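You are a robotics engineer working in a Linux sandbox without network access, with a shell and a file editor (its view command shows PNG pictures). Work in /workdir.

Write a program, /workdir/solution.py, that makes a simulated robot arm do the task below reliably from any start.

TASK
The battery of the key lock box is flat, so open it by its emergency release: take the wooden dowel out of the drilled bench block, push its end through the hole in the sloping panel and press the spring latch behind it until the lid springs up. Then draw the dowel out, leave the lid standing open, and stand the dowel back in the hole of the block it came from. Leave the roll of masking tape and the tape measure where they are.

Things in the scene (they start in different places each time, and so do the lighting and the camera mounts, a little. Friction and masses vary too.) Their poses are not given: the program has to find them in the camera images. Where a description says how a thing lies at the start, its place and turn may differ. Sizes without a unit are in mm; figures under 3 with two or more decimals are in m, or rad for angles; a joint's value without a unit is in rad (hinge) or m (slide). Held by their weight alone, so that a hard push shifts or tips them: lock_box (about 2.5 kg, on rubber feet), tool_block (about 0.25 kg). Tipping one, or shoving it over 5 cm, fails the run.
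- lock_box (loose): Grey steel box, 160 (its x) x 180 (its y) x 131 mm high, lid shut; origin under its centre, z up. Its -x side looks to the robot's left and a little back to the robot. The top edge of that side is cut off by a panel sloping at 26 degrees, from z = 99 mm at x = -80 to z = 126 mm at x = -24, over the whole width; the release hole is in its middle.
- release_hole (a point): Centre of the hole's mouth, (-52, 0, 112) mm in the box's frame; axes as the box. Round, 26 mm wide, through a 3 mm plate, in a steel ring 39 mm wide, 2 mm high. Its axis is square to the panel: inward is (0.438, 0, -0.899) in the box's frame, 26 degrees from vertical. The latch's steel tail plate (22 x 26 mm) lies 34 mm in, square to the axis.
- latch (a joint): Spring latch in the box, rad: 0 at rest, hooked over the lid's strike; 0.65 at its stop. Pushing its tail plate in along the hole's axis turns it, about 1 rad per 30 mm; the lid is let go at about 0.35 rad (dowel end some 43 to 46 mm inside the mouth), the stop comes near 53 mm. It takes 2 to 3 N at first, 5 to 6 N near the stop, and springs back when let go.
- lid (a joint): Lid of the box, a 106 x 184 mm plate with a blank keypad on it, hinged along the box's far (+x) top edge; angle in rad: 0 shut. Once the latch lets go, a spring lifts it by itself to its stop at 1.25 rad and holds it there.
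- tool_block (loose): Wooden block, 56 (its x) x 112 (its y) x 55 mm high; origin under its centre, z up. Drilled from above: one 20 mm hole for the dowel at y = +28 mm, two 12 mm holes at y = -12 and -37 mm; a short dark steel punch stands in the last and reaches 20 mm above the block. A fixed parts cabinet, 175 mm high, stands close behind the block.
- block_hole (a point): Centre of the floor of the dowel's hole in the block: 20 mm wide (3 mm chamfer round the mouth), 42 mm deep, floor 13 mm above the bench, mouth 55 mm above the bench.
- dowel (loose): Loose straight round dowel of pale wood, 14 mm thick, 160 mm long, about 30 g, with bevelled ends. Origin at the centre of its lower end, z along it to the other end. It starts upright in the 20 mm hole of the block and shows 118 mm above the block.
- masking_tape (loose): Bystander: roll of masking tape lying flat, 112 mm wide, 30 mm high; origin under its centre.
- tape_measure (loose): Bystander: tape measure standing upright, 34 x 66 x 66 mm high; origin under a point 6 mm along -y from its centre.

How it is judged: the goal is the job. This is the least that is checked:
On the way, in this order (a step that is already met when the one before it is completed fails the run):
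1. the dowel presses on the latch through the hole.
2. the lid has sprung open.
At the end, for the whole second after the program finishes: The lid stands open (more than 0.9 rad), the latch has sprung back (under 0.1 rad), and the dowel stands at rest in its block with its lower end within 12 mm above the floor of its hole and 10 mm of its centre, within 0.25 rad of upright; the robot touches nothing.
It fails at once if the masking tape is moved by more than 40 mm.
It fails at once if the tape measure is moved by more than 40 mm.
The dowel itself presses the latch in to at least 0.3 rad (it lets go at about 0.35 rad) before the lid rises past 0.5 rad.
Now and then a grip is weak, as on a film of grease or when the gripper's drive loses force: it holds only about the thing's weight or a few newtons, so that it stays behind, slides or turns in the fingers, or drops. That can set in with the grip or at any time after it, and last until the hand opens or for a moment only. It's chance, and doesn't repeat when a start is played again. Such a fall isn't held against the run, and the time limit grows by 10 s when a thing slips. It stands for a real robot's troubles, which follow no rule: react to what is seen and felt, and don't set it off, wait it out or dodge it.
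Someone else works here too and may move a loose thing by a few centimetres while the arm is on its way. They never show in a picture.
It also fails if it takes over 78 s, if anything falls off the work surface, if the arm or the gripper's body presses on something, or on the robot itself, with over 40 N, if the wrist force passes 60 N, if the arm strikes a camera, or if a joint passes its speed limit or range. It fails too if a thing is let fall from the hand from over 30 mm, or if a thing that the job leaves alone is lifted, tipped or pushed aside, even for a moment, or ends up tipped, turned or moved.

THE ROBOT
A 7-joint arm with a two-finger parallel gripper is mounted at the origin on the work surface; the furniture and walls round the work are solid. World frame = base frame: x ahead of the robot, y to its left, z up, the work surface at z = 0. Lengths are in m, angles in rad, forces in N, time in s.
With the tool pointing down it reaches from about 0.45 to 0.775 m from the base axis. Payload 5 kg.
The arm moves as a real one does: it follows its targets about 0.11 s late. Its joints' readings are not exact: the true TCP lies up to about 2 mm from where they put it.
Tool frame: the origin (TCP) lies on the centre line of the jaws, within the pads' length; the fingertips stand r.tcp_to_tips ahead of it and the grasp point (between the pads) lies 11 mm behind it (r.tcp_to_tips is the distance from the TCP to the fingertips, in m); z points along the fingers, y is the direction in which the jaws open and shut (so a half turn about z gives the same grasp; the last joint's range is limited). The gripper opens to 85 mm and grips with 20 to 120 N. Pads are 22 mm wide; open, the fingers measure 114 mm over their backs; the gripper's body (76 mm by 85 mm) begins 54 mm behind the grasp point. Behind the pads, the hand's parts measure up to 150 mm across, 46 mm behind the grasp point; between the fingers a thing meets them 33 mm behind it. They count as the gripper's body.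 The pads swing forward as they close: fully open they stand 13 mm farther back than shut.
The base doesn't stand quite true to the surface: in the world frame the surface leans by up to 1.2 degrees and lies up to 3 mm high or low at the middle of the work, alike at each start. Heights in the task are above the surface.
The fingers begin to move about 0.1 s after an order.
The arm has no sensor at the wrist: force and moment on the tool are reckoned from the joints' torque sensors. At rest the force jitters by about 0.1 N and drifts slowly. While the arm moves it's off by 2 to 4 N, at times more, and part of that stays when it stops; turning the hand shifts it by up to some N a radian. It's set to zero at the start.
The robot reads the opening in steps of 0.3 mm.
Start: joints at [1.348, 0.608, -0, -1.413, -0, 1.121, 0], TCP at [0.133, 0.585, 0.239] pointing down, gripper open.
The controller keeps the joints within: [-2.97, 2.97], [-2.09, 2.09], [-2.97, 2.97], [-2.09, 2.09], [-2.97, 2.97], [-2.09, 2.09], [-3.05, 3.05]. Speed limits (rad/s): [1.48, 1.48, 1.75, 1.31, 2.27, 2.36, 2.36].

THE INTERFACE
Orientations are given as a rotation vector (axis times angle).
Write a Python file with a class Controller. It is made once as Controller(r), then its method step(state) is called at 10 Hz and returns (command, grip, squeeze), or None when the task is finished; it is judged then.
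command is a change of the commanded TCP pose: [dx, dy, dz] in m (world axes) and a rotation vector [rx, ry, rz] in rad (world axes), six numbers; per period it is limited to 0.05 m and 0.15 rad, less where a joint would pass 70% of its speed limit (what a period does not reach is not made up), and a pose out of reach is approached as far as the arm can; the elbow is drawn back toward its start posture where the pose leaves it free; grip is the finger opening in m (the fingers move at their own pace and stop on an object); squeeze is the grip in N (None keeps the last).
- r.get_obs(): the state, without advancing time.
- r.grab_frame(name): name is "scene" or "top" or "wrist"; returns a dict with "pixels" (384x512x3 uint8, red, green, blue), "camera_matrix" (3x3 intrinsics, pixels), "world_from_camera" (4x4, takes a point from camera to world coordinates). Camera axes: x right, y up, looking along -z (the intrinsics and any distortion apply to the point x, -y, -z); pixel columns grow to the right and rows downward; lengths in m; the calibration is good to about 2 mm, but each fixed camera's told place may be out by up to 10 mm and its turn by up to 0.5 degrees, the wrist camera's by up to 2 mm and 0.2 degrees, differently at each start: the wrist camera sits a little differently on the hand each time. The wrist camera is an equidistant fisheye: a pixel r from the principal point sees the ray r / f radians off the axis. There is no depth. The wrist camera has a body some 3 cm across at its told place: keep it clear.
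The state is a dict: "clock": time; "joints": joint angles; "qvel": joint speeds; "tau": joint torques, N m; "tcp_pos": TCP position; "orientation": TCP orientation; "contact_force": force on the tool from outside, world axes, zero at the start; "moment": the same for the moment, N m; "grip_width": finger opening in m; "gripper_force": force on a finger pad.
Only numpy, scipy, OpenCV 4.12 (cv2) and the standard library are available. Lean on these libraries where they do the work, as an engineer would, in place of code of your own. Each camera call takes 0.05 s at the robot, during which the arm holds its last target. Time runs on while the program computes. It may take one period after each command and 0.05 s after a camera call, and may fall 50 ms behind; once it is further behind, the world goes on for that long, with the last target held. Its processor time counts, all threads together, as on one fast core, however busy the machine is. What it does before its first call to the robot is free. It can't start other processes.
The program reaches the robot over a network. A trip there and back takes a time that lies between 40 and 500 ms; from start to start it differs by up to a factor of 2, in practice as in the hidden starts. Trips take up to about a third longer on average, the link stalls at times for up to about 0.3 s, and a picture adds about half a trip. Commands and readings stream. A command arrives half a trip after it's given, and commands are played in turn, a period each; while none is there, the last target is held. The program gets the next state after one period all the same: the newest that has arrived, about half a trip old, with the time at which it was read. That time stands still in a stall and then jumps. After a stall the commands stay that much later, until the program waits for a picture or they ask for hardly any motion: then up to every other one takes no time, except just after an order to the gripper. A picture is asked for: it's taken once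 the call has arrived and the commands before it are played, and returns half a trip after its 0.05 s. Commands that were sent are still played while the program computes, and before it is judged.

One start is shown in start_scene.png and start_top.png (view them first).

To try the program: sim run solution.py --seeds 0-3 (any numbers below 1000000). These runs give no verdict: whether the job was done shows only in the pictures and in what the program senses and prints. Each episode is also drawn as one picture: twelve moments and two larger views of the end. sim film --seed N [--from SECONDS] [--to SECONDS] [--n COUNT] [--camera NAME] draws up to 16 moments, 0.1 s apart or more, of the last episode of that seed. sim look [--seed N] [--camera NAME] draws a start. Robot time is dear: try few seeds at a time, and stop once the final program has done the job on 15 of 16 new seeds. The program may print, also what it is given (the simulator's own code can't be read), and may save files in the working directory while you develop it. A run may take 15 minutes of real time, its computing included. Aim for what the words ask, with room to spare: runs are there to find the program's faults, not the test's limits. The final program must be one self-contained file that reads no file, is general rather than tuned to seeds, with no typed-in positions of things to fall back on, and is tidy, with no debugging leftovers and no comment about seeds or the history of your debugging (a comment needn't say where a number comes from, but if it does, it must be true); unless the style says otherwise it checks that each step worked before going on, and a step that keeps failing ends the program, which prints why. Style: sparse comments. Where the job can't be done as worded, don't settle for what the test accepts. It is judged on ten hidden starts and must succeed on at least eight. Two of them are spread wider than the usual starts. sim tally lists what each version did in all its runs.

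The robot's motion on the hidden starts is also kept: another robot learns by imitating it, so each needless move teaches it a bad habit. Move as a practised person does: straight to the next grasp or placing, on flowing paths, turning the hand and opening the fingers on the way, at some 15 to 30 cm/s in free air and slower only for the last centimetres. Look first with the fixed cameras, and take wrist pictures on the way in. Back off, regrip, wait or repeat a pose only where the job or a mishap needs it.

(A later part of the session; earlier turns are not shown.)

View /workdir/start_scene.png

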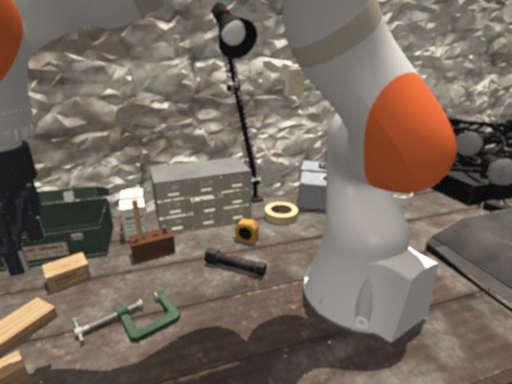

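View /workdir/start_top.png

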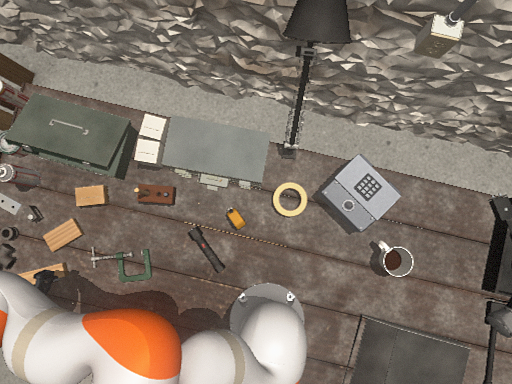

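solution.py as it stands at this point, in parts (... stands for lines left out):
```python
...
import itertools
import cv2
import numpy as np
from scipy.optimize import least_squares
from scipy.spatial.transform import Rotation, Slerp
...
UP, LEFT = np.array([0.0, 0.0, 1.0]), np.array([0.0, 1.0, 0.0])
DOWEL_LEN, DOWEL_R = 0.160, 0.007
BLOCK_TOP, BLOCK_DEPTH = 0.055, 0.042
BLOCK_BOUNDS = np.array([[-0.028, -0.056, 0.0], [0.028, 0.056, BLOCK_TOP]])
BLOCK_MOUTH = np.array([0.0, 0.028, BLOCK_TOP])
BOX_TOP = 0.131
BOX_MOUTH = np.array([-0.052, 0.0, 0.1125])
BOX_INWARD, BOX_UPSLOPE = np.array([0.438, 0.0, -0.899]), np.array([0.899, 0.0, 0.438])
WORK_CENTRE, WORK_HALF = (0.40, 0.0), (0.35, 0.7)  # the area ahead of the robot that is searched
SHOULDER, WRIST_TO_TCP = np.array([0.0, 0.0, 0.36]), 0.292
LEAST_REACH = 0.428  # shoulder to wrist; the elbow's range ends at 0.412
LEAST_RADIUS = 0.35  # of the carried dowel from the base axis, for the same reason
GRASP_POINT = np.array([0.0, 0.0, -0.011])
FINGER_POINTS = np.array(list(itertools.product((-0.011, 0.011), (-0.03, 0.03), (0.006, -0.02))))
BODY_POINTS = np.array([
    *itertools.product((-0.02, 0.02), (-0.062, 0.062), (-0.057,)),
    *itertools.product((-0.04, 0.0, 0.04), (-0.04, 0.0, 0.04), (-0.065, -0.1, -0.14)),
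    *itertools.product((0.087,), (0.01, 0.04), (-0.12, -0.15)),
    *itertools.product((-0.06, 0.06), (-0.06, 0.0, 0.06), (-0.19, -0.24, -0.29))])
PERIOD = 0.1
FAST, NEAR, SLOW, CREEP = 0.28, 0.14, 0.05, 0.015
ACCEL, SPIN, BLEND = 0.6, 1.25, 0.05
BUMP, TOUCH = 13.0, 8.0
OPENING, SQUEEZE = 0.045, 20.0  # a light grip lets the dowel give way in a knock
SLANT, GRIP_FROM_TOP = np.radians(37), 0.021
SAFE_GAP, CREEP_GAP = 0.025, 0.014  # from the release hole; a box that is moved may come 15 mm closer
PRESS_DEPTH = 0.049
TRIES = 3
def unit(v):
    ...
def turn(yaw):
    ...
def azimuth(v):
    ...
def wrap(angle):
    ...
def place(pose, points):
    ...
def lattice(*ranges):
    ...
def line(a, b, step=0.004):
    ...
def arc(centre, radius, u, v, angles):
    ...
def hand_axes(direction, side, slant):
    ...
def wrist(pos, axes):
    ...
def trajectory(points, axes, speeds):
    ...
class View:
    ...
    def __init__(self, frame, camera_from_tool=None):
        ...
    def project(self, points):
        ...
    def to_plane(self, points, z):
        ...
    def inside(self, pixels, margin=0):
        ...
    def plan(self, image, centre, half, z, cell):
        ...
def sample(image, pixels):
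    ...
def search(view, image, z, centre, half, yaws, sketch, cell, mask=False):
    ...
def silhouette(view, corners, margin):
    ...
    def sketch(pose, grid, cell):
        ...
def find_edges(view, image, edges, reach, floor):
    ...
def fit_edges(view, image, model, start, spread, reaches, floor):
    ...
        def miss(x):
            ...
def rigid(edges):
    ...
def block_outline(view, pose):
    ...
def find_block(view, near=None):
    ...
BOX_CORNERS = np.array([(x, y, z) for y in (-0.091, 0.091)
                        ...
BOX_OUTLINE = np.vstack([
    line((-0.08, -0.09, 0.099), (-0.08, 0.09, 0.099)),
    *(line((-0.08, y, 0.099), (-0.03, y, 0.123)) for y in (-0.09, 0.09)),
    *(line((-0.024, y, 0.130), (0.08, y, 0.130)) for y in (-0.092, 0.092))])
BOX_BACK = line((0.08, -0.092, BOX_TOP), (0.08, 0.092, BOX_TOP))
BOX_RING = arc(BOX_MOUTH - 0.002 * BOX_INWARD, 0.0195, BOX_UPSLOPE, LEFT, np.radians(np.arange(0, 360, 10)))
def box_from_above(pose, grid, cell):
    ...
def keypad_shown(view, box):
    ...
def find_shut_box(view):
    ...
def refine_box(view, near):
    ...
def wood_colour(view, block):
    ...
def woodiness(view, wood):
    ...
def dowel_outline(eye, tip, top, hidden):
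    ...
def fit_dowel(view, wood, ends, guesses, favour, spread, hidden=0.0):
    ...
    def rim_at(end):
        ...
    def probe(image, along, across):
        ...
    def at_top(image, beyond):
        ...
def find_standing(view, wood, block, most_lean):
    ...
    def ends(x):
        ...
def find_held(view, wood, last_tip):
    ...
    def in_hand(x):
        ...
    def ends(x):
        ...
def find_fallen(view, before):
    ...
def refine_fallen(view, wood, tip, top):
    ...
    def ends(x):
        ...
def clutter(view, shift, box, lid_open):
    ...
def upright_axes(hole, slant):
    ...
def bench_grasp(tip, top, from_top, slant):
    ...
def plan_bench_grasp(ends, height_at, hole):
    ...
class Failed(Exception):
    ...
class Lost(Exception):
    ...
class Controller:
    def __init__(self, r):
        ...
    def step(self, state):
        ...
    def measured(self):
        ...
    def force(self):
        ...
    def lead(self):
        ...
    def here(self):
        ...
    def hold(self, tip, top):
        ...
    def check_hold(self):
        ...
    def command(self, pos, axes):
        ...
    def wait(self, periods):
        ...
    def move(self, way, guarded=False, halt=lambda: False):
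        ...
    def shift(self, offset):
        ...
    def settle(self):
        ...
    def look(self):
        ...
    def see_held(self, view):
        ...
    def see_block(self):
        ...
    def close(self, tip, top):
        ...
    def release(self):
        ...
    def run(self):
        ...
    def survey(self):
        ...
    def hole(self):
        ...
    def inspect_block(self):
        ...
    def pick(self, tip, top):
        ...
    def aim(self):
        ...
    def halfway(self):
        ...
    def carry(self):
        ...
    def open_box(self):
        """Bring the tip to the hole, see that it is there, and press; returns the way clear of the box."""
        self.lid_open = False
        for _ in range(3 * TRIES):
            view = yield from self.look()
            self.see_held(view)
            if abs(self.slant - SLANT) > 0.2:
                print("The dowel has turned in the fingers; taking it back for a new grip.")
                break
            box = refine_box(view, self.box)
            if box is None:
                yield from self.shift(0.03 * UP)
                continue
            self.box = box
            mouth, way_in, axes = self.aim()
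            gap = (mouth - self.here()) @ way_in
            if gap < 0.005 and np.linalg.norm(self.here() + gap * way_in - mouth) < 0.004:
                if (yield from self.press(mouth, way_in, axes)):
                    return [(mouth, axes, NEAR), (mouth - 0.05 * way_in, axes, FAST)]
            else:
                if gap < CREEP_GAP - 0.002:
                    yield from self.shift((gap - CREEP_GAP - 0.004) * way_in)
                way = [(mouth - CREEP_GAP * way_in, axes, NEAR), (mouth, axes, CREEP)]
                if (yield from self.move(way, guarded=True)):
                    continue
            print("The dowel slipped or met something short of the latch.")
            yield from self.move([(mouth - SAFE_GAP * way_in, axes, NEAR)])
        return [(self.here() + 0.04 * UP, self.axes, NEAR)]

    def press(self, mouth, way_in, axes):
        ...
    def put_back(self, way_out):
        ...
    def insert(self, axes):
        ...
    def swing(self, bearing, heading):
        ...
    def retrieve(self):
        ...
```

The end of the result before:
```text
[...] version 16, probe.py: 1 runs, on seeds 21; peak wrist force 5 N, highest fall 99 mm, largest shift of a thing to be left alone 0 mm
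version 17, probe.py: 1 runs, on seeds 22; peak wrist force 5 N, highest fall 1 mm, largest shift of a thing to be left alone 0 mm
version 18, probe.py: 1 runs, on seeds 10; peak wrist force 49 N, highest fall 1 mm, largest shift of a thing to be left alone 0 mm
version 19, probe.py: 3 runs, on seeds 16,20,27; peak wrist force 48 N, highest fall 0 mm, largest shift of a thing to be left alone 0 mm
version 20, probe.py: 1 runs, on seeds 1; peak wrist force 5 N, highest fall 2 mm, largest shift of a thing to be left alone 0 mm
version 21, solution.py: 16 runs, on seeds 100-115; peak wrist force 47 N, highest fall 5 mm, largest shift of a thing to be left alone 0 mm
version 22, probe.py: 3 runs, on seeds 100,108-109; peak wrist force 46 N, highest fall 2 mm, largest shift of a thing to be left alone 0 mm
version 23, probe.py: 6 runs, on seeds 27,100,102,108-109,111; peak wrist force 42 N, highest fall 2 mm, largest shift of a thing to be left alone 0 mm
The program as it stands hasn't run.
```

```bash
cd /workdir && sed -i 's/way = \[(mouth - CREEP_GAP \* way_in, axes, NEAR), (mouth, axes, CREEP)\]/way = [(mouth - CREEP_GAP * way_in, axes, NEAR), (mouth + 0.003 * way_in, axes, CREEP)]/' solution.py && grep -n "0.003 \* way_in" solution.py && (cat solution.py dev.py; echo "TAG='k'") > probe.py; sim run probe.py --seeds 102,108
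```

```bash
cd /workdir && sed -n 310,530p solution.py
```

```text
738:                way = [(mouth - CREEP_GAP * way_in, axes, NEAR), (mouth + 0.003 * way_in, axes, CREEP)]
seed 102: ran (22.25 s, 0.37 s of it while the program computed)
  peaks (forces smoothed over 0.04 s; joint_speed as a share of its limit): {'wrist_N': 42.57, 'joint_speed': 0.43}; upsets: ['lock_box was moved 26 mm at 9.2 s']
  printed:
      held 4.1 [ 83.7  -0.  100. ] out 139.0 slant 37.0
      held 7.7 [ 82.8  -0.3 100.8] out 139.1 slant 36.6
      held 9.4 [83.6 -0.3 99.1] out 138.3 slant 37.3
      held 11.6 [83.1 -0.3 98.2] out 137.2 slant 37.4
      held 17.2 [83.1 -0.4 98.2] out 137.3 slant 37.3
    Done: the lid stands open and the dowel is back in its block.
    /workdir/d/k_144014.pkl
seed 108: ran (23.98 s, 0.54 s of it while the program computed)
  peaks (forces smoothed over 0.04 s; joint_speed as a share of its limit): {'wrist_N': 4.71, 'joint_speed': 0.48}; upsets: ['lock_box was moved 27 mm at 9.3 s']
  printed:
      held 4.4 [ 83.7  -0.  100. ] out 139.0 slant 37.0
      held 8.1 [83.1 -0.1 99.7] out 138.5 slant 36.9
      held 10.0 [83.2 -0.  99.9] out 138.6 slant 37.0
      held 12.6 [83.2 -0.1 99.9] out 138.6 slant 37.0
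      held 18.4 [ 83.3  -0.2 100.5] out 139.1 slant 36.7
    Done: the lid stands open and the dowel is back in its block.
    /workdir/d/k_141931.pkl
seed 102 drawn, picture: /workdir/pics/film_91_102.png
seed 108 drawn, picture: /workdir/pics/film_91_108.png
2 run
```

```text
    edges = rigid(np.vstack([BOX_OUTLINE, BOX_BACK]))
    pose, share = fit_edges(view, view.log, edges, pose, (0.03, 0.03, 1e-4, 0.3), (3, 2), 0.05)
    return pose if share > 0.5 and keypad_shown(view, pose) else None


def refine_box(view, near):
    warmth = view.hue.sum(axis=2)
    grey = -np.minimum(warmth, np.percentile(warmth[:len(warmth) // 2], 70))
    yaws = near[3] + np.radians(np.arange(-18, 19, 6))
    pose, _ = search(view, grey, 0.11, near[:2], (0.22, 0.22), yaws, silhouette(view, BOX_CORNERS, 0.015), 0.004)
    spread = (0.03, 0.03, 0.005, 0.3)
    pose, rough = fit_edges(view, warmth, rigid(BOX_OUTLINE), pose, spread, (14, 6, 3), 0.015)
    pose, fine = fit_edges(view, view.rgb, rigid(np.vstack([BOX_OUTLINE, BOX_RING])), pose, spread, (2,), 2)
    return pose if max(rough, fine) > 0.55 else None


# The dowel; each finder returns its tip and top, or None

def wood_colour(view, block):
    """Hue of the dowel, read where it stands over its hole."""
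    points = place(block, BLOCK_MOUTH + np.outer(np.linspace(0.015, 0.06, 12), UP))
    return np.median(sample(view.hue, view.project(points)[None])[0], axis=0)


def woodiness(view, wood):
    """How near each pixel's hue is to the wood's, allowing that strong light pales and clips it."""
    paled = wood - np.clip(view.rgb[..., :1] - 180, 0, 50) * np.float32(0.0008)
    miss = (view.hue - np.minimum(paled, np.float32(np.log(261)) - view.log[..., 1:])) / np.float32([0.07, 0.13])
    return np.minimum(1.5 * np.exp(-miss[..., 0] ** 2 - miss[..., 1] ** 2), 1) * (view.rgb[..., 2] < 225)


def dowel_outline(eye, tip, top, hidden):
    """Outline of the dowel seen from eye, less a hidden length at the tip and what a finger may cover."""
    axis = unit(top - tip)
    side = unit(np.cross(axis, eye - tip))
    front = np.cross(side, axis)
    shaft = tip + np.outer(np.linspace(hidden + 0.006, DOWEL_LEN - 0.04, 14), axis)
    edges = [np.hstack([shaft + r * side, np.tile(axis, (14, 1))]) for r in (DOWEL_R, -DOWEL_R)]
    for end, out, first in ((top, axis, 0.1), (tip, -axis, -1.0))[:1 if hidden else 2]:
        rim = -front if (eye - end) @ out > 0 else front
        edges.append(arc(end - 0.0007 * out, DOWEL_R - 0.0005, rim, side, np.linspace(first, 1.0, 11)))
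    return np.vstack(edges)


def fit_dowel(view, wood, ends, guesses, favour, spread, hidden=0.0):
    """Fit ends(x) -> (tip, top) to the wood-coloured bar, starting from the best of the guesses."""
    tip, top = (end[:, None] for end in ends(guesses))
    axis = unit(top - tip)
    side = unit(np.cross(axis, view.origin - tip))

    def rim_at(end):
        """How far along the axis the end face's rim seems to reach."""
        facing = np.abs(np.sum(unit(view.origin - end) * axis, axis=2))
        return 0.006 * facing / np.sqrt(1.01 - facing ** 2)

    def probe(image, along, across):
        points = tip + axis * np.array(along)[..., None] + side * np.array(across)[..., None]
        return sample(image, view.project(points))

    def at_top(image, beyond):
        return probe(image, DOWEL_LEN + beyond, [0.002, 0.004]).max(axis=1)

    like, rim = woodiness(view, wood), rim_at(top)
    shaft = np.linspace(hidden + 0.004, DOWEL_LEN - 0.02, 12)
    cover = probe(like, shaft, [-0.003, 0.003] * 6).mean(axis=1)
    score = cover - probe(like, shaft, [-0.011, 0.011] * 6).mean(axis=1) / 2 + favour
    # Other things share the wood's hue, so the top is also told by brightness, flank and lit end face.
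    shade = np.percentile(probe(view.rgb, shaft, 0)[np.argmax(score), :, 0], 10)
    like *= np.clip(5 * view.rgb[..., 0] / shade - 2, 0, 1)
    score += 0.1 * (at_top(like, -rim - 0.004) + at_top(like, -0.001) + at_top(like, rim - 0.0015))
    score -= 0.15 * at_top(like, rim + 0.002) + 0.1 * at_top(like, rim + 0.005)
    neck = DOWEL_LEN - np.array([0.002, 0.006, 0.011, 0.016])
    flank = np.linalg.norm(probe(view.rgb, neck, 0.005) - probe(view.rgb, neck, 0.009), axis=2)
    score += 0.4 * np.minimum(flank / 20, 1).mean(axis=1)
    lit_face = at_top(view.log[..., 1], -rim + 0.0015) - at_top(view.log[..., 1], -rim - 0.004)
    score += np.clip(lit_face, 0, 0.25) * at_top(like, 0.0)
    if not hidden:
        score += probe(like, np.array([0.008, 0.003, -0.003, -0.008]) - rim_at(tip), 0) @ [0.1, 0.1, -0.1, -0.1]
    best = np.argmax(score)
    x = guesses[best]
    for image, reaches in ((np.dstack([view.rgb / 3, 100 * like]), (7, 3)), (view.rgb, (1.5,))):
        x, share = fit_edges(view, image, lambda x: dowel_outline(view.origin, *ends(x), hidden), x, spread, reaches, 3)
    return x if cover[best] > 0.5 and share > 0.4 else None


def find_standing(view, wood, block, most_lean):
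    pivot = place(block, BLOCK_MOUTH) - UP * BLOCK_DEPTH / 2

    def ends(x):
        axis = unit(x[..., :2] @ np.eye(2, 3) + UP)
        tip = pivot + x[..., 2:] @ np.eye(2, 3) - axis * BLOCK_DEPTH / 2
        return tip, tip + axis * DOWEL_LEN

    leans = np.arange(-most_lean, most_lean + 0.001, 0.01)
    guesses = lattice(leans, leans, [0], [0])
    x = fit_dowel(view, wood, ends, guesses, -np.linalg.norm(guesses, axis=1), (0.05, 0.05, 5e-4, 5e-4), hidden=0.055)
    return None if x is None else ends(np.clip(x, -most_lean, most_lean))


def find_held(view, wood, last_tip):
    """In the tool frame, however the dowel has slid or turned between the pads."""
    def in_hand(x):
        slant, out, across, beside = np.moveaxis(x[..., None], -2, 0)
        axis = np.sin(slant) * [1, 0, 0] + np.cos(slant) * [0, 0, 1]
        tip = GRASP_POINT + out * axis + across * np.cross([0, 1, 0], axis) + beside * [0, 1, 0]
        return tip, tip - DOWEL_LEN * axis

    def ends(x):
        return [end @ view.tool[:3, :3].T + view.tool[:3, 3] for end in in_hand(x)]

    guesses = lattice(np.radians(np.arange(0, 80, 0.8)), np.arange(0.116, 0.172, 0.002), [0], [0])
    favour = 0.12 * np.exp(-(np.linalg.norm(in_hand(guesses)[0] - last_tip, axis=1) / 0.004) ** 2)
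    x = fit_dowel(view, wood, ends, guesses, favour, (0.1, 0.01, 5e-4, 1e-3))
    return None if x is None else in_hand(x)


def find_fallen(view, before):
    """A yellowish bar on the bench that was not in the earlier top picture."""
    corners = lattice([-DOWEL_LEN / 2, DOWEL_LEN / 2], [-0.005, 0.005], [DOWEL_R])
    gain = view.hue[..., 1] - np.maximum(before.hue[..., 1], np.median(before.hue[..., 1]))
    yaws, sketch = np.radians(np.arange(0, 180, 4)), silhouette(view, corners, 0.012)
    pose, score = search(view, np.clip(gain / 0.08 - 1, 0, 1), DOWEL_R, WORK_CENTRE, WORK_HALF, yaws, sketch, 0.003,
                         mask=True)
    return place(pose, lattice([-DOWEL_LEN / 2, DOWEL_LEN / 2], [0], [DOWEL_R])) if score > 0.5 else None


def refine_fallen(view, wood, tip, top):
    middle, along = (tip + top) / 2, unit(tip - top)
    across = np.cross(UP, along)

    def ends(x):
        centre, axis = middle + x[..., :3] @ np.array([along, across, UP]), unit(along + x[..., 3:] * across)
        return centre + axis * DOWEL_LEN / 2, centre - axis * DOWEL_LEN / 2

    shifts = np.arange(-0.018, 0.019, 0.003)
    x = fit_dowel(view, wood, ends, lattice(shifts, shifts, [0], np.arange(-0.1, 0.11, 0.025)), 0.0,
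                  (0.01, 0.01, 0.001, 0.1))
    return None if x is None else ends(x)


def clutter(view, shift, box, lid_open):
    """A cautious guess at the height of what stands on the bench, as a function of world points."""
    cell = 0.004
    hue, grid = view.plan(view.hue, WORK_CENTRE, WORK_HALF, 0.0, cell)
    bench = np.median(hue[len(hue) // 3:-len(hue) // 3, hue.shape[1] // 5:hue.shape[1] // 2], axis=(0, 1))
    taken = (np.linalg.norm((cv2.medianBlur(hue, 5) - bench) / (0.065, 0.16), axis=2) > 1).astype(np.uint8)
    small, large = (cv2.morphologyEx(taken, cv2.MORPH_OPEN, np.ones((n, n))) for n in (4, 21))
    heights = np.maximum(0.07 * cv2.dilate(small, np.ones((3, 3))), 0.18 * cv2.dilate(large, np.ones((7, 7))))
    x, y, _ = np.moveaxis((grid + shift - box[:3]) @ turn(box[3]), 2, 0)
    heights[(np.abs(x) < 0.12) & (np.abs(y) < 0.13) & (heights > 0.1)] = 0.0
    over_box = (np.abs(x) < 0.09) & (np.abs(y) < 0.1)
    heights[over_box] = np.minimum(BOX_TOP, 0.145 + 0.49 * x[over_box])
    heights[over_box & (x > 0.03) & lid_open] = 0.24
    return lambda points: sample(heights, (points - shift - grid[0, 0])[None, :, :2] / cell)[0]


def upright_axes(hole, slant):
    """Tool axes that stand up a dowel held at a large slant, leaning across the arm to spare the wrist."""
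    return hand_axes(-UP, turn(azimuth(hole) + 1.3)[:, 0], slant)


def bench_grasp(tip, top, from_top, slant):
    """TCP and axes that pinch a lying dowel with the fingertips just clear of the bench."""
    axes = hand_axes(unit(tip - top), UP, slant)
    lowest = axes[2] @ (-0.011, 0.0, 0.008)
    return top + from_top * unit(tip - top) + (0.0025 - DOWEL_R - lowest) * UP, axes


def plan_bench_grasp(ends, height_at, hole):
    """The roomiest grasp that the arm can reach and that can stand the dowel in the hole."""
    options = []
    for (tip, top), from_top, slant in itertools.product(
            (ends, ends[::-1]), np.arange(0.02, 0.081, 0.01), np.radians(np.arange(45, 81, 2.5))):
        pos, axes = bench_grasp(tip, top, from_top, slant)
        reach = min(np.linalg.norm(wrist(pos - back * axes[:, 2], axes)) for back in (0, 0.05, 0.1))
        upright = upright_axes(hole, slant)
        standing = (BODY_POINTS - (tip - pos) @ axes) @ upright[2] + BLOCK_TOP - BLOCK_DEPTH
        fingers, body = (pos + points @ axes.T for points in (FINGER_POINTS, BODY_POINTS))
        room = np.min(body[:, 2] - height_at(body))
        if reach > LEAST_REACH and standing.min() > 0.06 and room > 0.005 and not height_at(fingers).any():
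            options.append((min(room, 0.025) - 0.1 * from_top - 0.01 * slant, (tip, top, from_top, slant)))
    return max(options, key=lambda option: option[0])[1] if options else None


class Failed(Exception):
    pass


class Lost(Exception):
    """The fingers have closed on nothing."""


class Controller:
    def __init__(self, r):
        self.r = r
        self.job = self.run()
        self.state = self.pos = self.axes = None  # pos and axes are the commanded pose
        self.grip, self.squeeze = OPENING, SQUEEZE
        self.camera_from_tool = self.overview = self.top_error = None
        self.block = self.box = self.wood = None
        self.tip = self.slant = None  # of the held dowel, in the tool frame
        self.firm, self.slipped = True, False
        self.lid_open = False

    def step(self, state):
        self.state = state
        try:
            return next(self.job), self.grip, self.squeeze
        except StopIteration:
            print("Done: the lid stands open and the dowel is back in its block.")
        except Failed as why:
            print("Stopped:", why)
        return None

    # Sensing and moving

    def measured(self):
        return np.array(self.state["tcp_pos"]), Rotation.from_rotvec(self.state["orientation"]).as_matrix()

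    def force(self):
        return np.array(self.state["contact_force"])
```

```bash
cd /workdir && cat > t102.py <<'E'
import pickle,sys,numpy as np
from solution import *
log,fr,_=pickle.load(open(sys.argv[1],'rb'))
for n,f,st,d in fr: print(n, round(st['clock'],2), None if d['box'] is None else np.round(d['box'],4))
box=fr[3][3]['box']
box=[d['box'] for n,f,st,d in fr if n=='wrist'][3]
m=place(box,BOX_MOUTH); inw=turn(box[3])@BOX_INWARD
for st,pos,axes,tip,g in log:
    if tip is None or not 7<st['clock']<13: continue
    R=Rotation.from_rotvec(st['orientation']).as_matrix()
    t=np.array(st['tcp_pos'])+R@tip; c=pos+axes@tip
    print('%.2f gap %.1f cmd %.1f F %s pad %.1f'%(st['clock'],1e3*(m-t)@inw,1e3*(m-c)@inw,np.round(st['contact_force'],1),st['gripper_force']))
E
python t102.py d/k_144014.pkl
```

```text
wrist 0.17 None
top 0.41 None
wrist 2.6 [ 0.3818 -0.306   0.     -1.0327]
wrist 7.67 [ 0.3818 -0.306   0.     -1.0327]
wrist 9.4 [ 0.383  -0.3044 -0.0021 -1.0325]
wrist 11.61 [ 0.3605 -0.3162 -0.0023 -1.0299]
wrist 13.4 [ 0.3603 -0.316  -0.0022 -1.0312]
wrist 17.16 [ 0.3603 -0.316  -0.0022 -1.0312]
wrist 20.63 [ 0.3603 -0.316  -0.0022 -1.0312]
top 20.88 [ 0.3603 -0.316  -0.0022 -1.0312]
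7.03 gap 71.3 cmd 31.3 F [ 0.2  2.4 -1.4] pad 20.6
7.12 gap 62.3 cmd 27.9 F [1.6 2.6 2.1] pad 20.6
7.22 gap 51.6 cmd 26.6 F [0.3 1.  0.5] pad 20.6
7.31 gap 43.9 cmd 23.6 F [3.6 2.1 1.9] pad 20.6
7.82 gap 26.5 cmd 16.3 F [1.2 0.6 0. ] pad 20.6
7.94 gap 26.3 cmd 13.1 F [1.2 0.8 0.5] pad 20.6
8.03 gap 24.8 cmd 11.6 F [1.4 1.2 1. ] pad 20.6
8.13 gap 19.4 cmd 10.1 F [ 2.2  0.9 -0.1] pad 20.6
8.25 gap 14.7 cmd 8.7 F [ 0.6  1.  -0.5] pad 20.6
8.34 gap 12.6 cmd 7.2 F [1.2 1.2 0.8] pad 20.6
8.44 gap 11.0 cmd 5.7 F [1.7 0.4 0.8] pad 20.6
8.54 gap 9.4 cmd 4.2 F [ 1.7 -0.1  0.5] pad 20.6
8.62 gap 8.2 cmd 2.7 F [ 1.3 -0.   0.8] pad 20.6
8.74 gap 6.5 cmd 1.2 F [1.1 0.8 1.3] pad 20.6
8.84 gap 5.0 cmd -0.2 F [0.2 1.2 1.4] pad 20.6
8.94 gap 3.5 cmd -1.7 F [-0.1  0.9  2.4] pad 20.6
9.04 gap 2.0 cmd -3.0 F [-0.1  1.2  1.6] pad 20.6
9.12 gap 1.6 cmd 0.4 F [0.5 1.1 1.2] pad 20.6
9.54 gap -1.2 cmd 8.2 F [-8.9 16.2 38.9] pad 23.1
9.66 gap -1.0 cmd 15.9 F [-6.4 12.5 28.4] pad 22.3
9.77 gap 0.6 cmd 18.5 F [ 1.4  0.7 -0.6] pad 20.1
9.86 gap 5.7 cmd 18.1 F [ 1.4  0.7 -0.1] pad 20.1
9.96 gap 12.8 cmd 16.7 F [0.3 2.8 0.4] pad 20.1
10.04 gap 16.6 cmd 14.4 F [ 0.1  2.8 -0.7] pad 20.1
10.13 gap 17.9 cmd 12.6 F [ 1.6  3.4 -1.6] pad 20.1
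10.26 gap 17.0 cmd 11.6 F [1.3 1.9 0.2] pad 20.1
10.35 gap 15.3 cmd 10.4 F [0.2 1.3 0.3] pad 20.1
10.44 gap 13.6 cmd 9.0 F [ 0.8  1.2 -0.2] pad 20.1
10.56 gap 12.0 cmd 7.6 F [1.8 0.9 0.9] pad 20.1
10.66 gap 10.8 cmd 6.1 F [1.  1.3 1. ] pad 20.1
10.75 gap 9.6 cmd 4.7 F [1.3 1.6 0.6] pad 20.1
10.86 gap 8.1 cmd 3.2 F [1.5 1.8 0.4] pad 20.1
10.96 gap 6.7 cmd 1.7 F [1.3 1.8 0.5] pad 20.1
11.05 gap 5.3 cmd 0.2 F [1.8 1.8 0.8] pad 20.1
11.17 gap 3.6 cmd -1.2 F [1.6 1.5 1.9] pad 20.1
11.24 gap 2.5 cmd -2.5 F [1.8 1.9 1.7] pad 20.1
11.36 gap 1.8 cmd -4.0 F [1.4 0.8 1.8] pad 20.1
11.73 gap -1.5 cmd -8.7 F [1.3 1.6 0.7] pad 20.1
11.73 gap -1.5 cmd -13.3 F [1.3 1.6 0.7] pad 20.1
12.00 gap -1.5 cmd -17.9 F [1.2 1.5 0.6] pad 20.1
12.10 gap -2.1 cmd -22.6 F [0.8 1.6 0.7] pad 20.1
12.20 gap -4.7 cmd -27.2 F [1.1 0.1 0.8] pad 20.1
12.30 gap -9.0 cmd -31.8 F [1.4 0.9 0.5] pad 20.1
12.40 gap -13.5 cmd -36.5 F [-0.5  0.7  0.2] pad 20.1
12.50 gap -18.2 cmd -41.1 F [-0.5  1.5  0.2] pad 20.1
12.60 gap -22.8 cmd -45.8 F [-0.2  2.4  0.4] pad 20.1
12.71 gap -27.8 cmd -48.3 F [0.4 1.3 0.9] pad 20.1
12.80 gap -32.1 cmd -48.3 F [-0.6  1.3  1.6] pad 20.1
12.90 gap -36.6 cmd -48.3 F [-1.3  2.3  3.5] pad 20.3
```

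```bash
cd /workdir && sim run solution.py --seeds 200-207
```

```text
seed 200: ran (21.35 s, 1.38 s of it while the program computed)
  peaks (forces smoothed over 0.04 s; joint_speed as a share of its limit): {'wrist_N': 4.7, 'joint_speed': 0.46}
  printed:
    Done: the lid stands open and the dowel is back in its block.
seed 201: ran (20.0 s, 0.34 s of it while the program computed)
  peaks (forces smoothed over 0.04 s; joint_speed as a share of its limit): {'wrist_N': 4.74, 'joint_speed': 0.49}
  printed:
    Done: the lid stands open and the dowel is back in its block.
seed 202: ran (24.94 s, 1.43 s of it while the program computed)
  peaks (forces smoothed over 0.04 s; joint_speed as a share of its limit): {'wrist_N': 4.78, 'joint_speed': 0.51}
  printed:
    The grip has gone weak; setting the dowel back for a new one.
    Done: the lid stands open and the dowel is back in its block.
seed 203: ran (22.43 s, 0.64 s of it while the program computed)
  peaks (forces smoothed over 0.04 s; joint_speed as a share of its limit): {'wrist_N': 5.1, 'joint_speed': 0.48}
  printed:
    Done: the lid stands open and the dowel is back in its block.
seed 204: ran (21.97 s, 0.49 s of it while the program computed)
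  peaks (forces smoothed over 0.04 s; joint_speed as a share of its limit): {'wrist_N': 4.64, 'joint_speed': 0.4}
  printed:
    Done: the lid stands open and the dowel is back in its block.
seed 205: ran (21.54 s, 0.17 s of it while the program computed)
  peaks (forces smoothed over 0.04 s; joint_speed as a share of its limit): {'wrist_N': 4.74, 'joint_speed': 0.47}
  printed:
    Done: the lid stands open and the dowel is back in its block.
seed 206: ran (21.29 s, 0.19 s of it while the program computed)
  peaks (forces smoothed over 0.04 s; joint_speed as a share of its limit): {'wrist_N': 4.73, 'joint_speed': 0.46}
  printed:
    Done: the lid stands open and the dowel is back in its block.
seed 207: ran (20.52 s, 0.41 s of it while the program computed)
  peaks (forces smoothed over 0.04 s; joint_speed as a share of its limit): {'wrist_N': 4.68, 'joint_speed': 0.52}; upsets: ['lock_box was moved 16 mm at 7.5 s']
  printed:
    Done: the lid stands open and the dowel is back in its block.
seed 200 drawn, picture: /workdir/pics/film_99_200.png
seed 201 drawn, picture: /workdir/pics/film_99_201.png
seed 202 drawn, picture: /workdir/pics/film_99_202.png
seed 203 drawn, picture: /workdir/pics/film_99_203.png
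seed 204 drawn, picture: /workdir/pics/film_99_204.png
seed 205 drawn, picture: /workdir/pics/film_99_205.png
seed 206 drawn, picture: /workdir/pics/film_99_206.png
seed 207 drawn, picture: /workdir/pics/film_99_207.png
8 run
```

```bash
cd /workdir && sim run solution.py --seeds 208-215
```

View /workdir/pics/film_99_202.png

```text
seed 208: ran (20.58 s, 0.47 s of it while the program computed)
  peaks (forces smoothed over 0.04 s; joint_speed as a share of its limit): {'wrist_N': 4.77, 'joint_speed': 0.49}
  printed:
    Done: the lid stands open and the dowel is back in its block.
seed 209: ran (22.48 s, 0.94 s of it while the program computed)
  peaks (forces smoothed over 0.04 s; joint_speed as a share of its limit): {'wrist_N': 4.67, 'joint_speed': 0.43}
  printed:
    Done: the lid stands open and the dowel is back in its block.
seed 210: ran (24.04 s, 0.33 s of it while the program computed)
  peaks (forces smoothed over 0.04 s; joint_speed as a share of its limit): {'wrist_N': 4.65, 'joint_speed': 0.48}
  printed:
    The grip has gone weak; setting the dowel back for a new one.
    Done: the lid stands open and the dowel is back in its block.
seed 211: ran (22.16 s, 0.7 s of it while the program computed)
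  peaks (forces smoothed over 0.04 s; joint_speed as a share of its limit): {'wrist_N': 4.66, 'joint_speed': 0.53}
  printed:
    Done: the lid stands open and the dowel is back in its block.
seed 212: ran (20.28 s, 0.42 s of it while the program computed)
  peaks (forces smoothed over 0.04 s; joint_speed as a share of its limit): {'wrist_N': 4.61, 'joint_speed': 0.52}
  printed:
    Done: the lid stands open and the dowel is back in its block.
seed 213: ran (21.35 s, 0.28 s of it while the program computed)
  peaks (forces smoothed over 0.04 s; joint_speed as a share of its limit): {'wrist_N': 4.77, 'joint_speed': 0.47}
  printed:
    Done: the lid stands open and the dowel is back in its block.
seed 214: ran (25.85 s, 0.22 s of it while the program computed)
  peaks (forces smoothed over 0.04 s; joint_speed as a share of its limit): {'wrist_N': 46.21, 'joint_speed': 0.5}; upsets: ['lock_box was moved 24 mm at 10.8 s']
  printed:
    The dowel slipped or met something short of the latch.
    Done: the lid stands open and the dowel is back in its block.
seed 215: ran (22.59 s, 0.27 s of it while the program computed)
  peaks (forces smoothed over 0.04 s; joint_speed as a share of its limit): {'wrist_N': 38.81, 'joint_speed': 0.54}; upsets: ['lock_box was moved 25 mm at 8.9 s']
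  printed:
    The dowel slipped or met something short of the latch.
    Done: the lid stands open and the dowel is back in its block.
seed 208 drawn, picture: /workdir/pics/film_107_208.png
seed 209 drawn, picture: /workdir/pics/film_107_209.png
seed 210 drawn, picture: /workdir/pics/film_107_210.png
seed 211 drawn, picture: /workdir/pics/film_107_211.png
seed 212 drawn, picture: /workdir/pics/film_107_212.png
seed 213 drawn, picture: /workdir/pics/film_107_213.png
seed 214 drawn, picture: /workdir/pics/film_107_214.png
seed 215 drawn, picture: /workdir/pics/film_107_215.png
8 run
```

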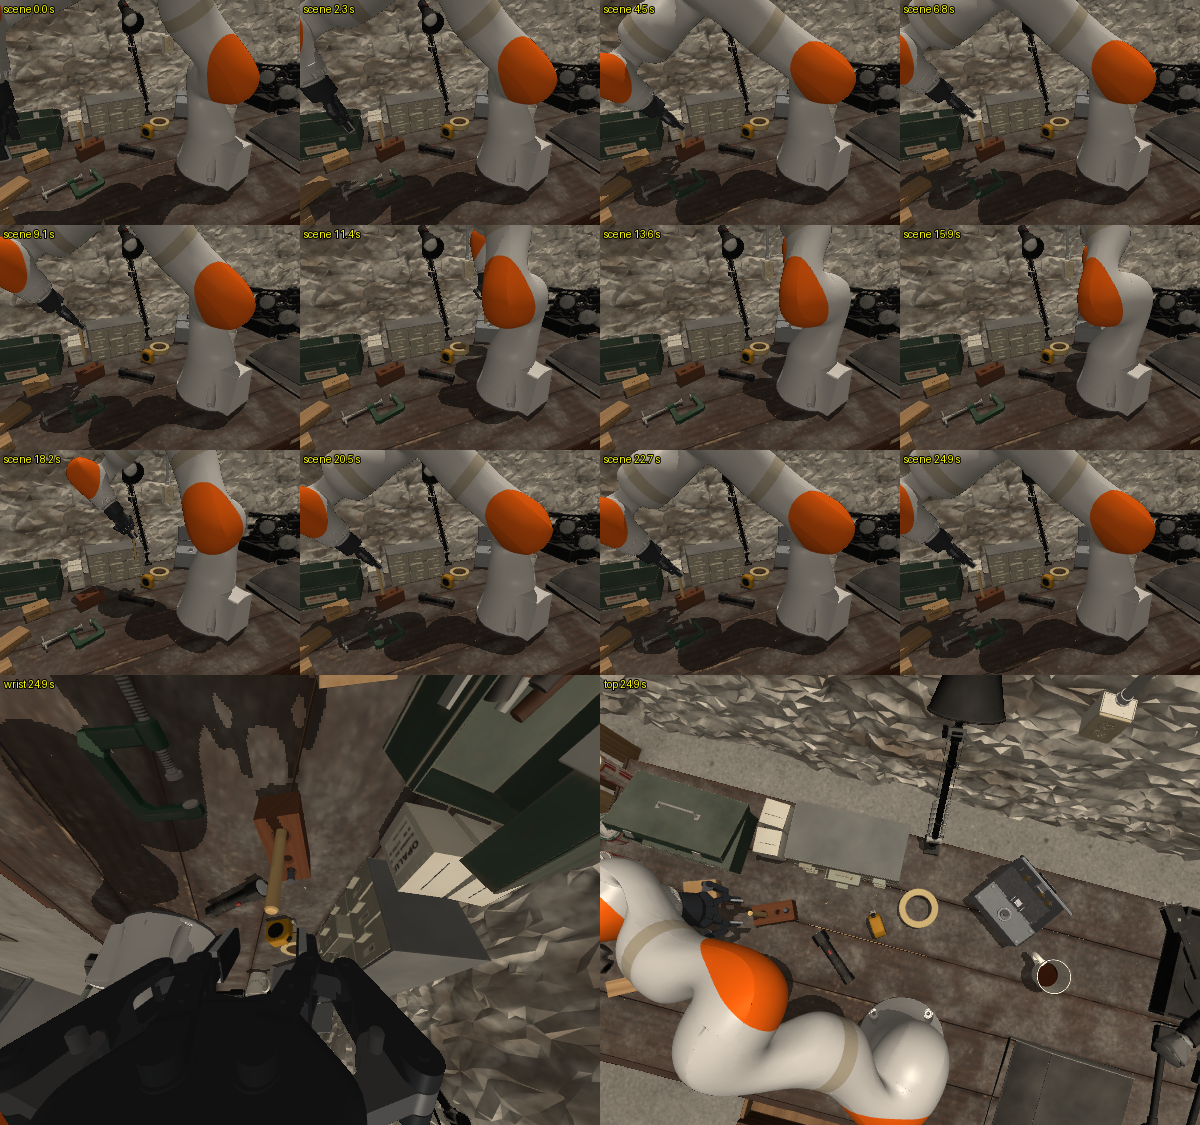

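```bash
cd /workdir && python - <<'E'
import cv2,glob,numpy as np
for k,(a,b) in enumerate(((200,208),(208,216))):
    t=[]
    for s in range(a,b):
        im=cv2.imread(glob.glob(f'pics/film_*_{s}.png')[-1])
        w=im[675+80:675+330,180:400]; top=im[675+130:675+380,700:1150]
        x=np.hstack([w,top]).copy(); cv2.putText(x,str(s),(4,20),0,0.7,(0,255,255),2); t.append(x)
    cv2.imwrite(f'end{k}.png',np.vstack([np.hstack(t[i:i+2]) for i in range(0,8,2)]))
E
sim tally | tail -4; awk 'length>120' solution.py | wc -l; grep -n -i "seed\|debug\|open(" solution.py
```

View /workdir/end0.png

View /workdir/end1.png

```text
version 22, probe.py: 3 runs, on seeds 100,108-109; peak wrist force 46 N, highest fall 2 mm, largest shift of a thing to be left alone 0 mm
version 23, probe.py: 6 runs, on seeds 27,100,102,108-109,111; peak wrist force 42 N, highest fall 2 mm, largest shift of a thing to be left alone 0 mm
version 24, probe.py: 2 runs, on seeds 102,108; peak wrist force 43 N, highest fall 1 mm, largest shift of a thing to be left alone 0 mm
version 25, solution.py as it stands: 16 runs, on seeds 200-215; peak wrist force 46 N, highest fall 2 mm, largest shift of a thing to be left alone 0 mm
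0
```

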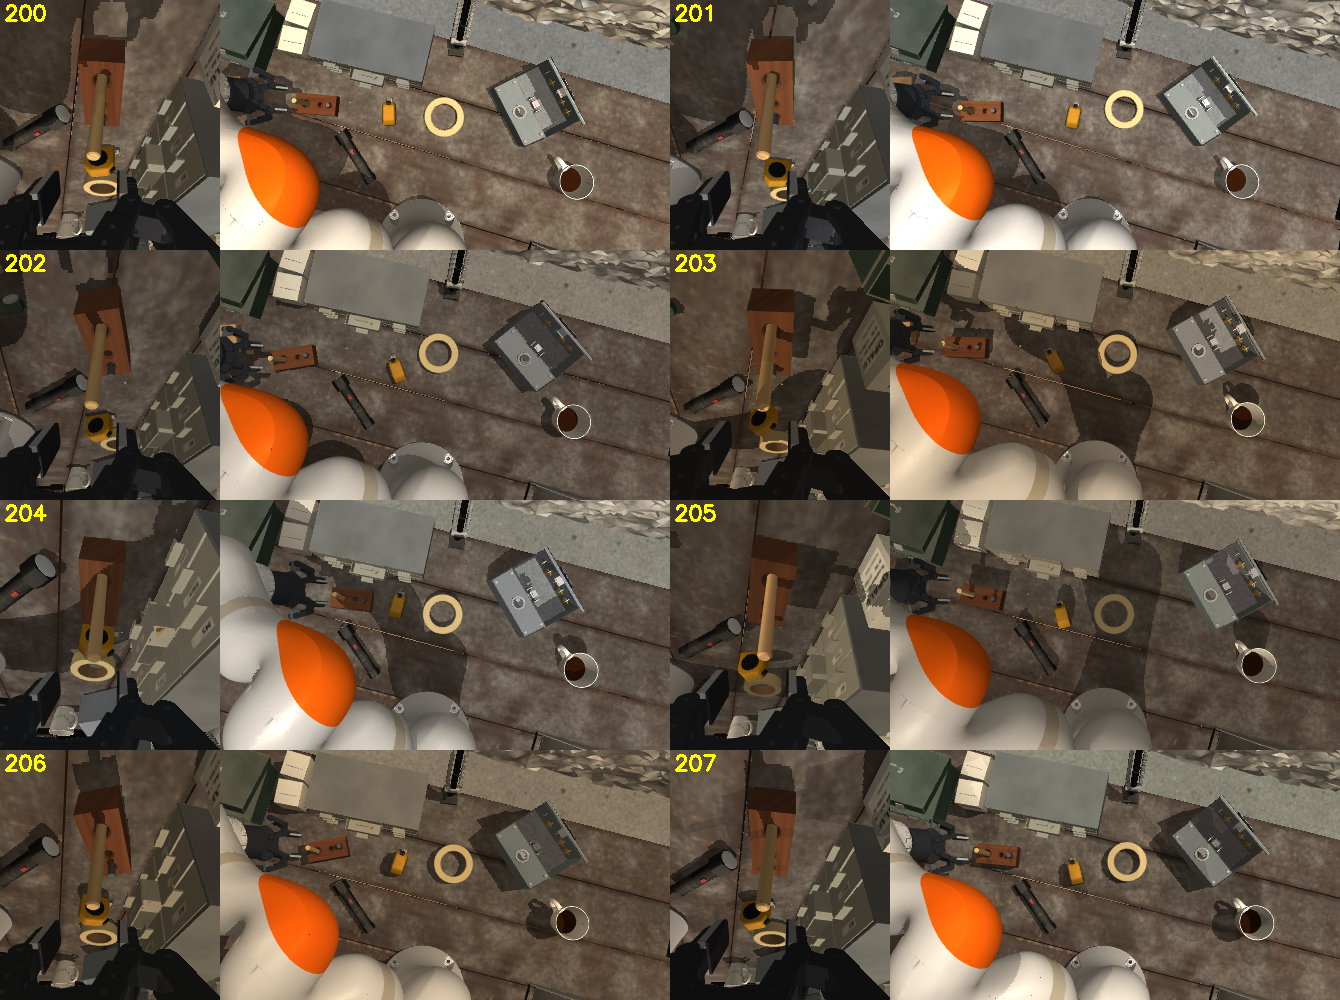

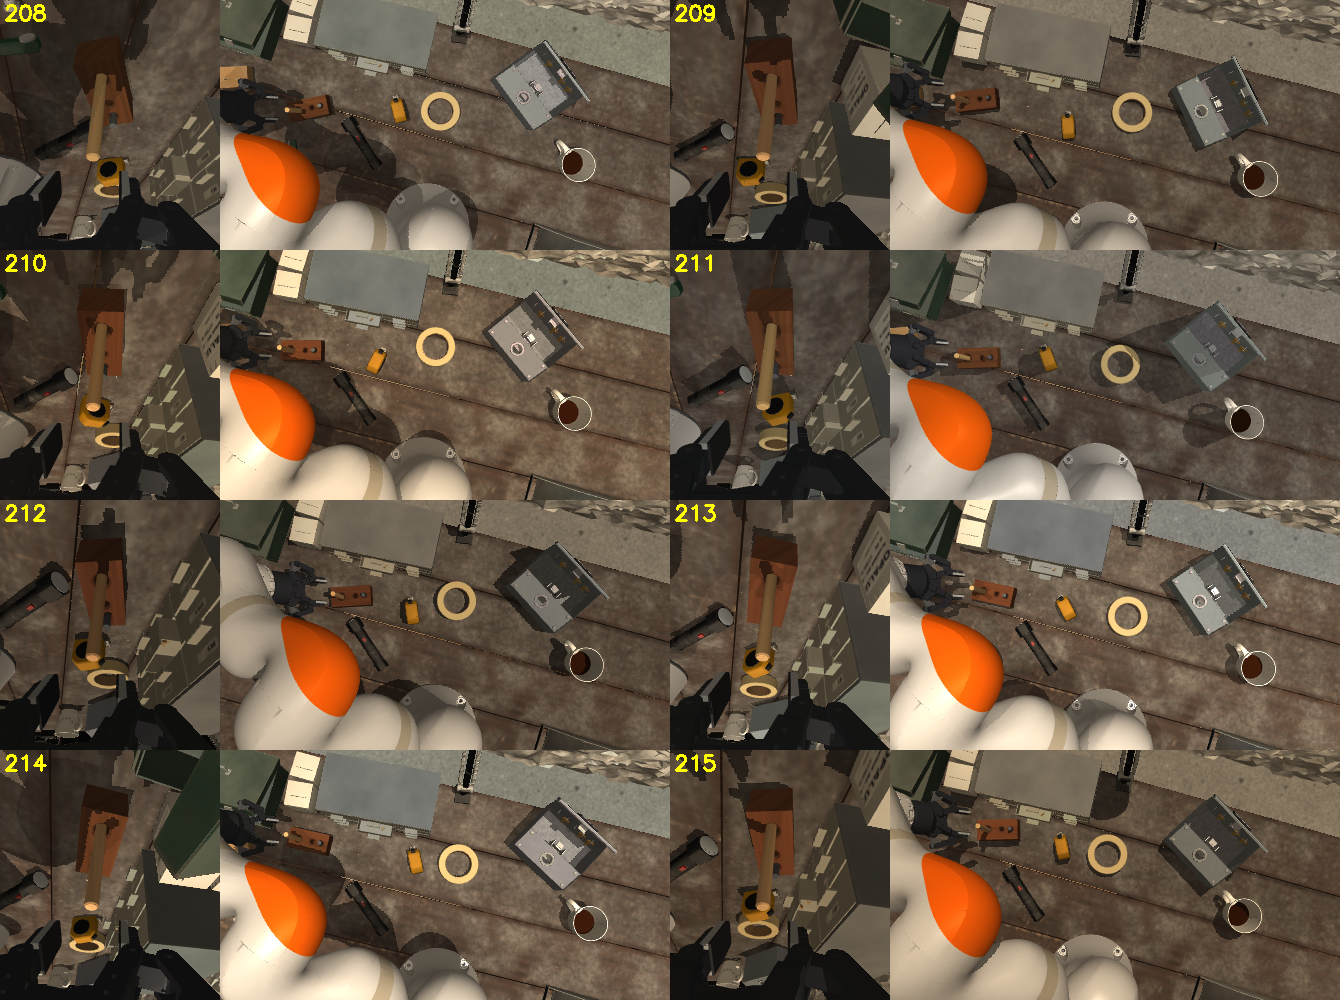

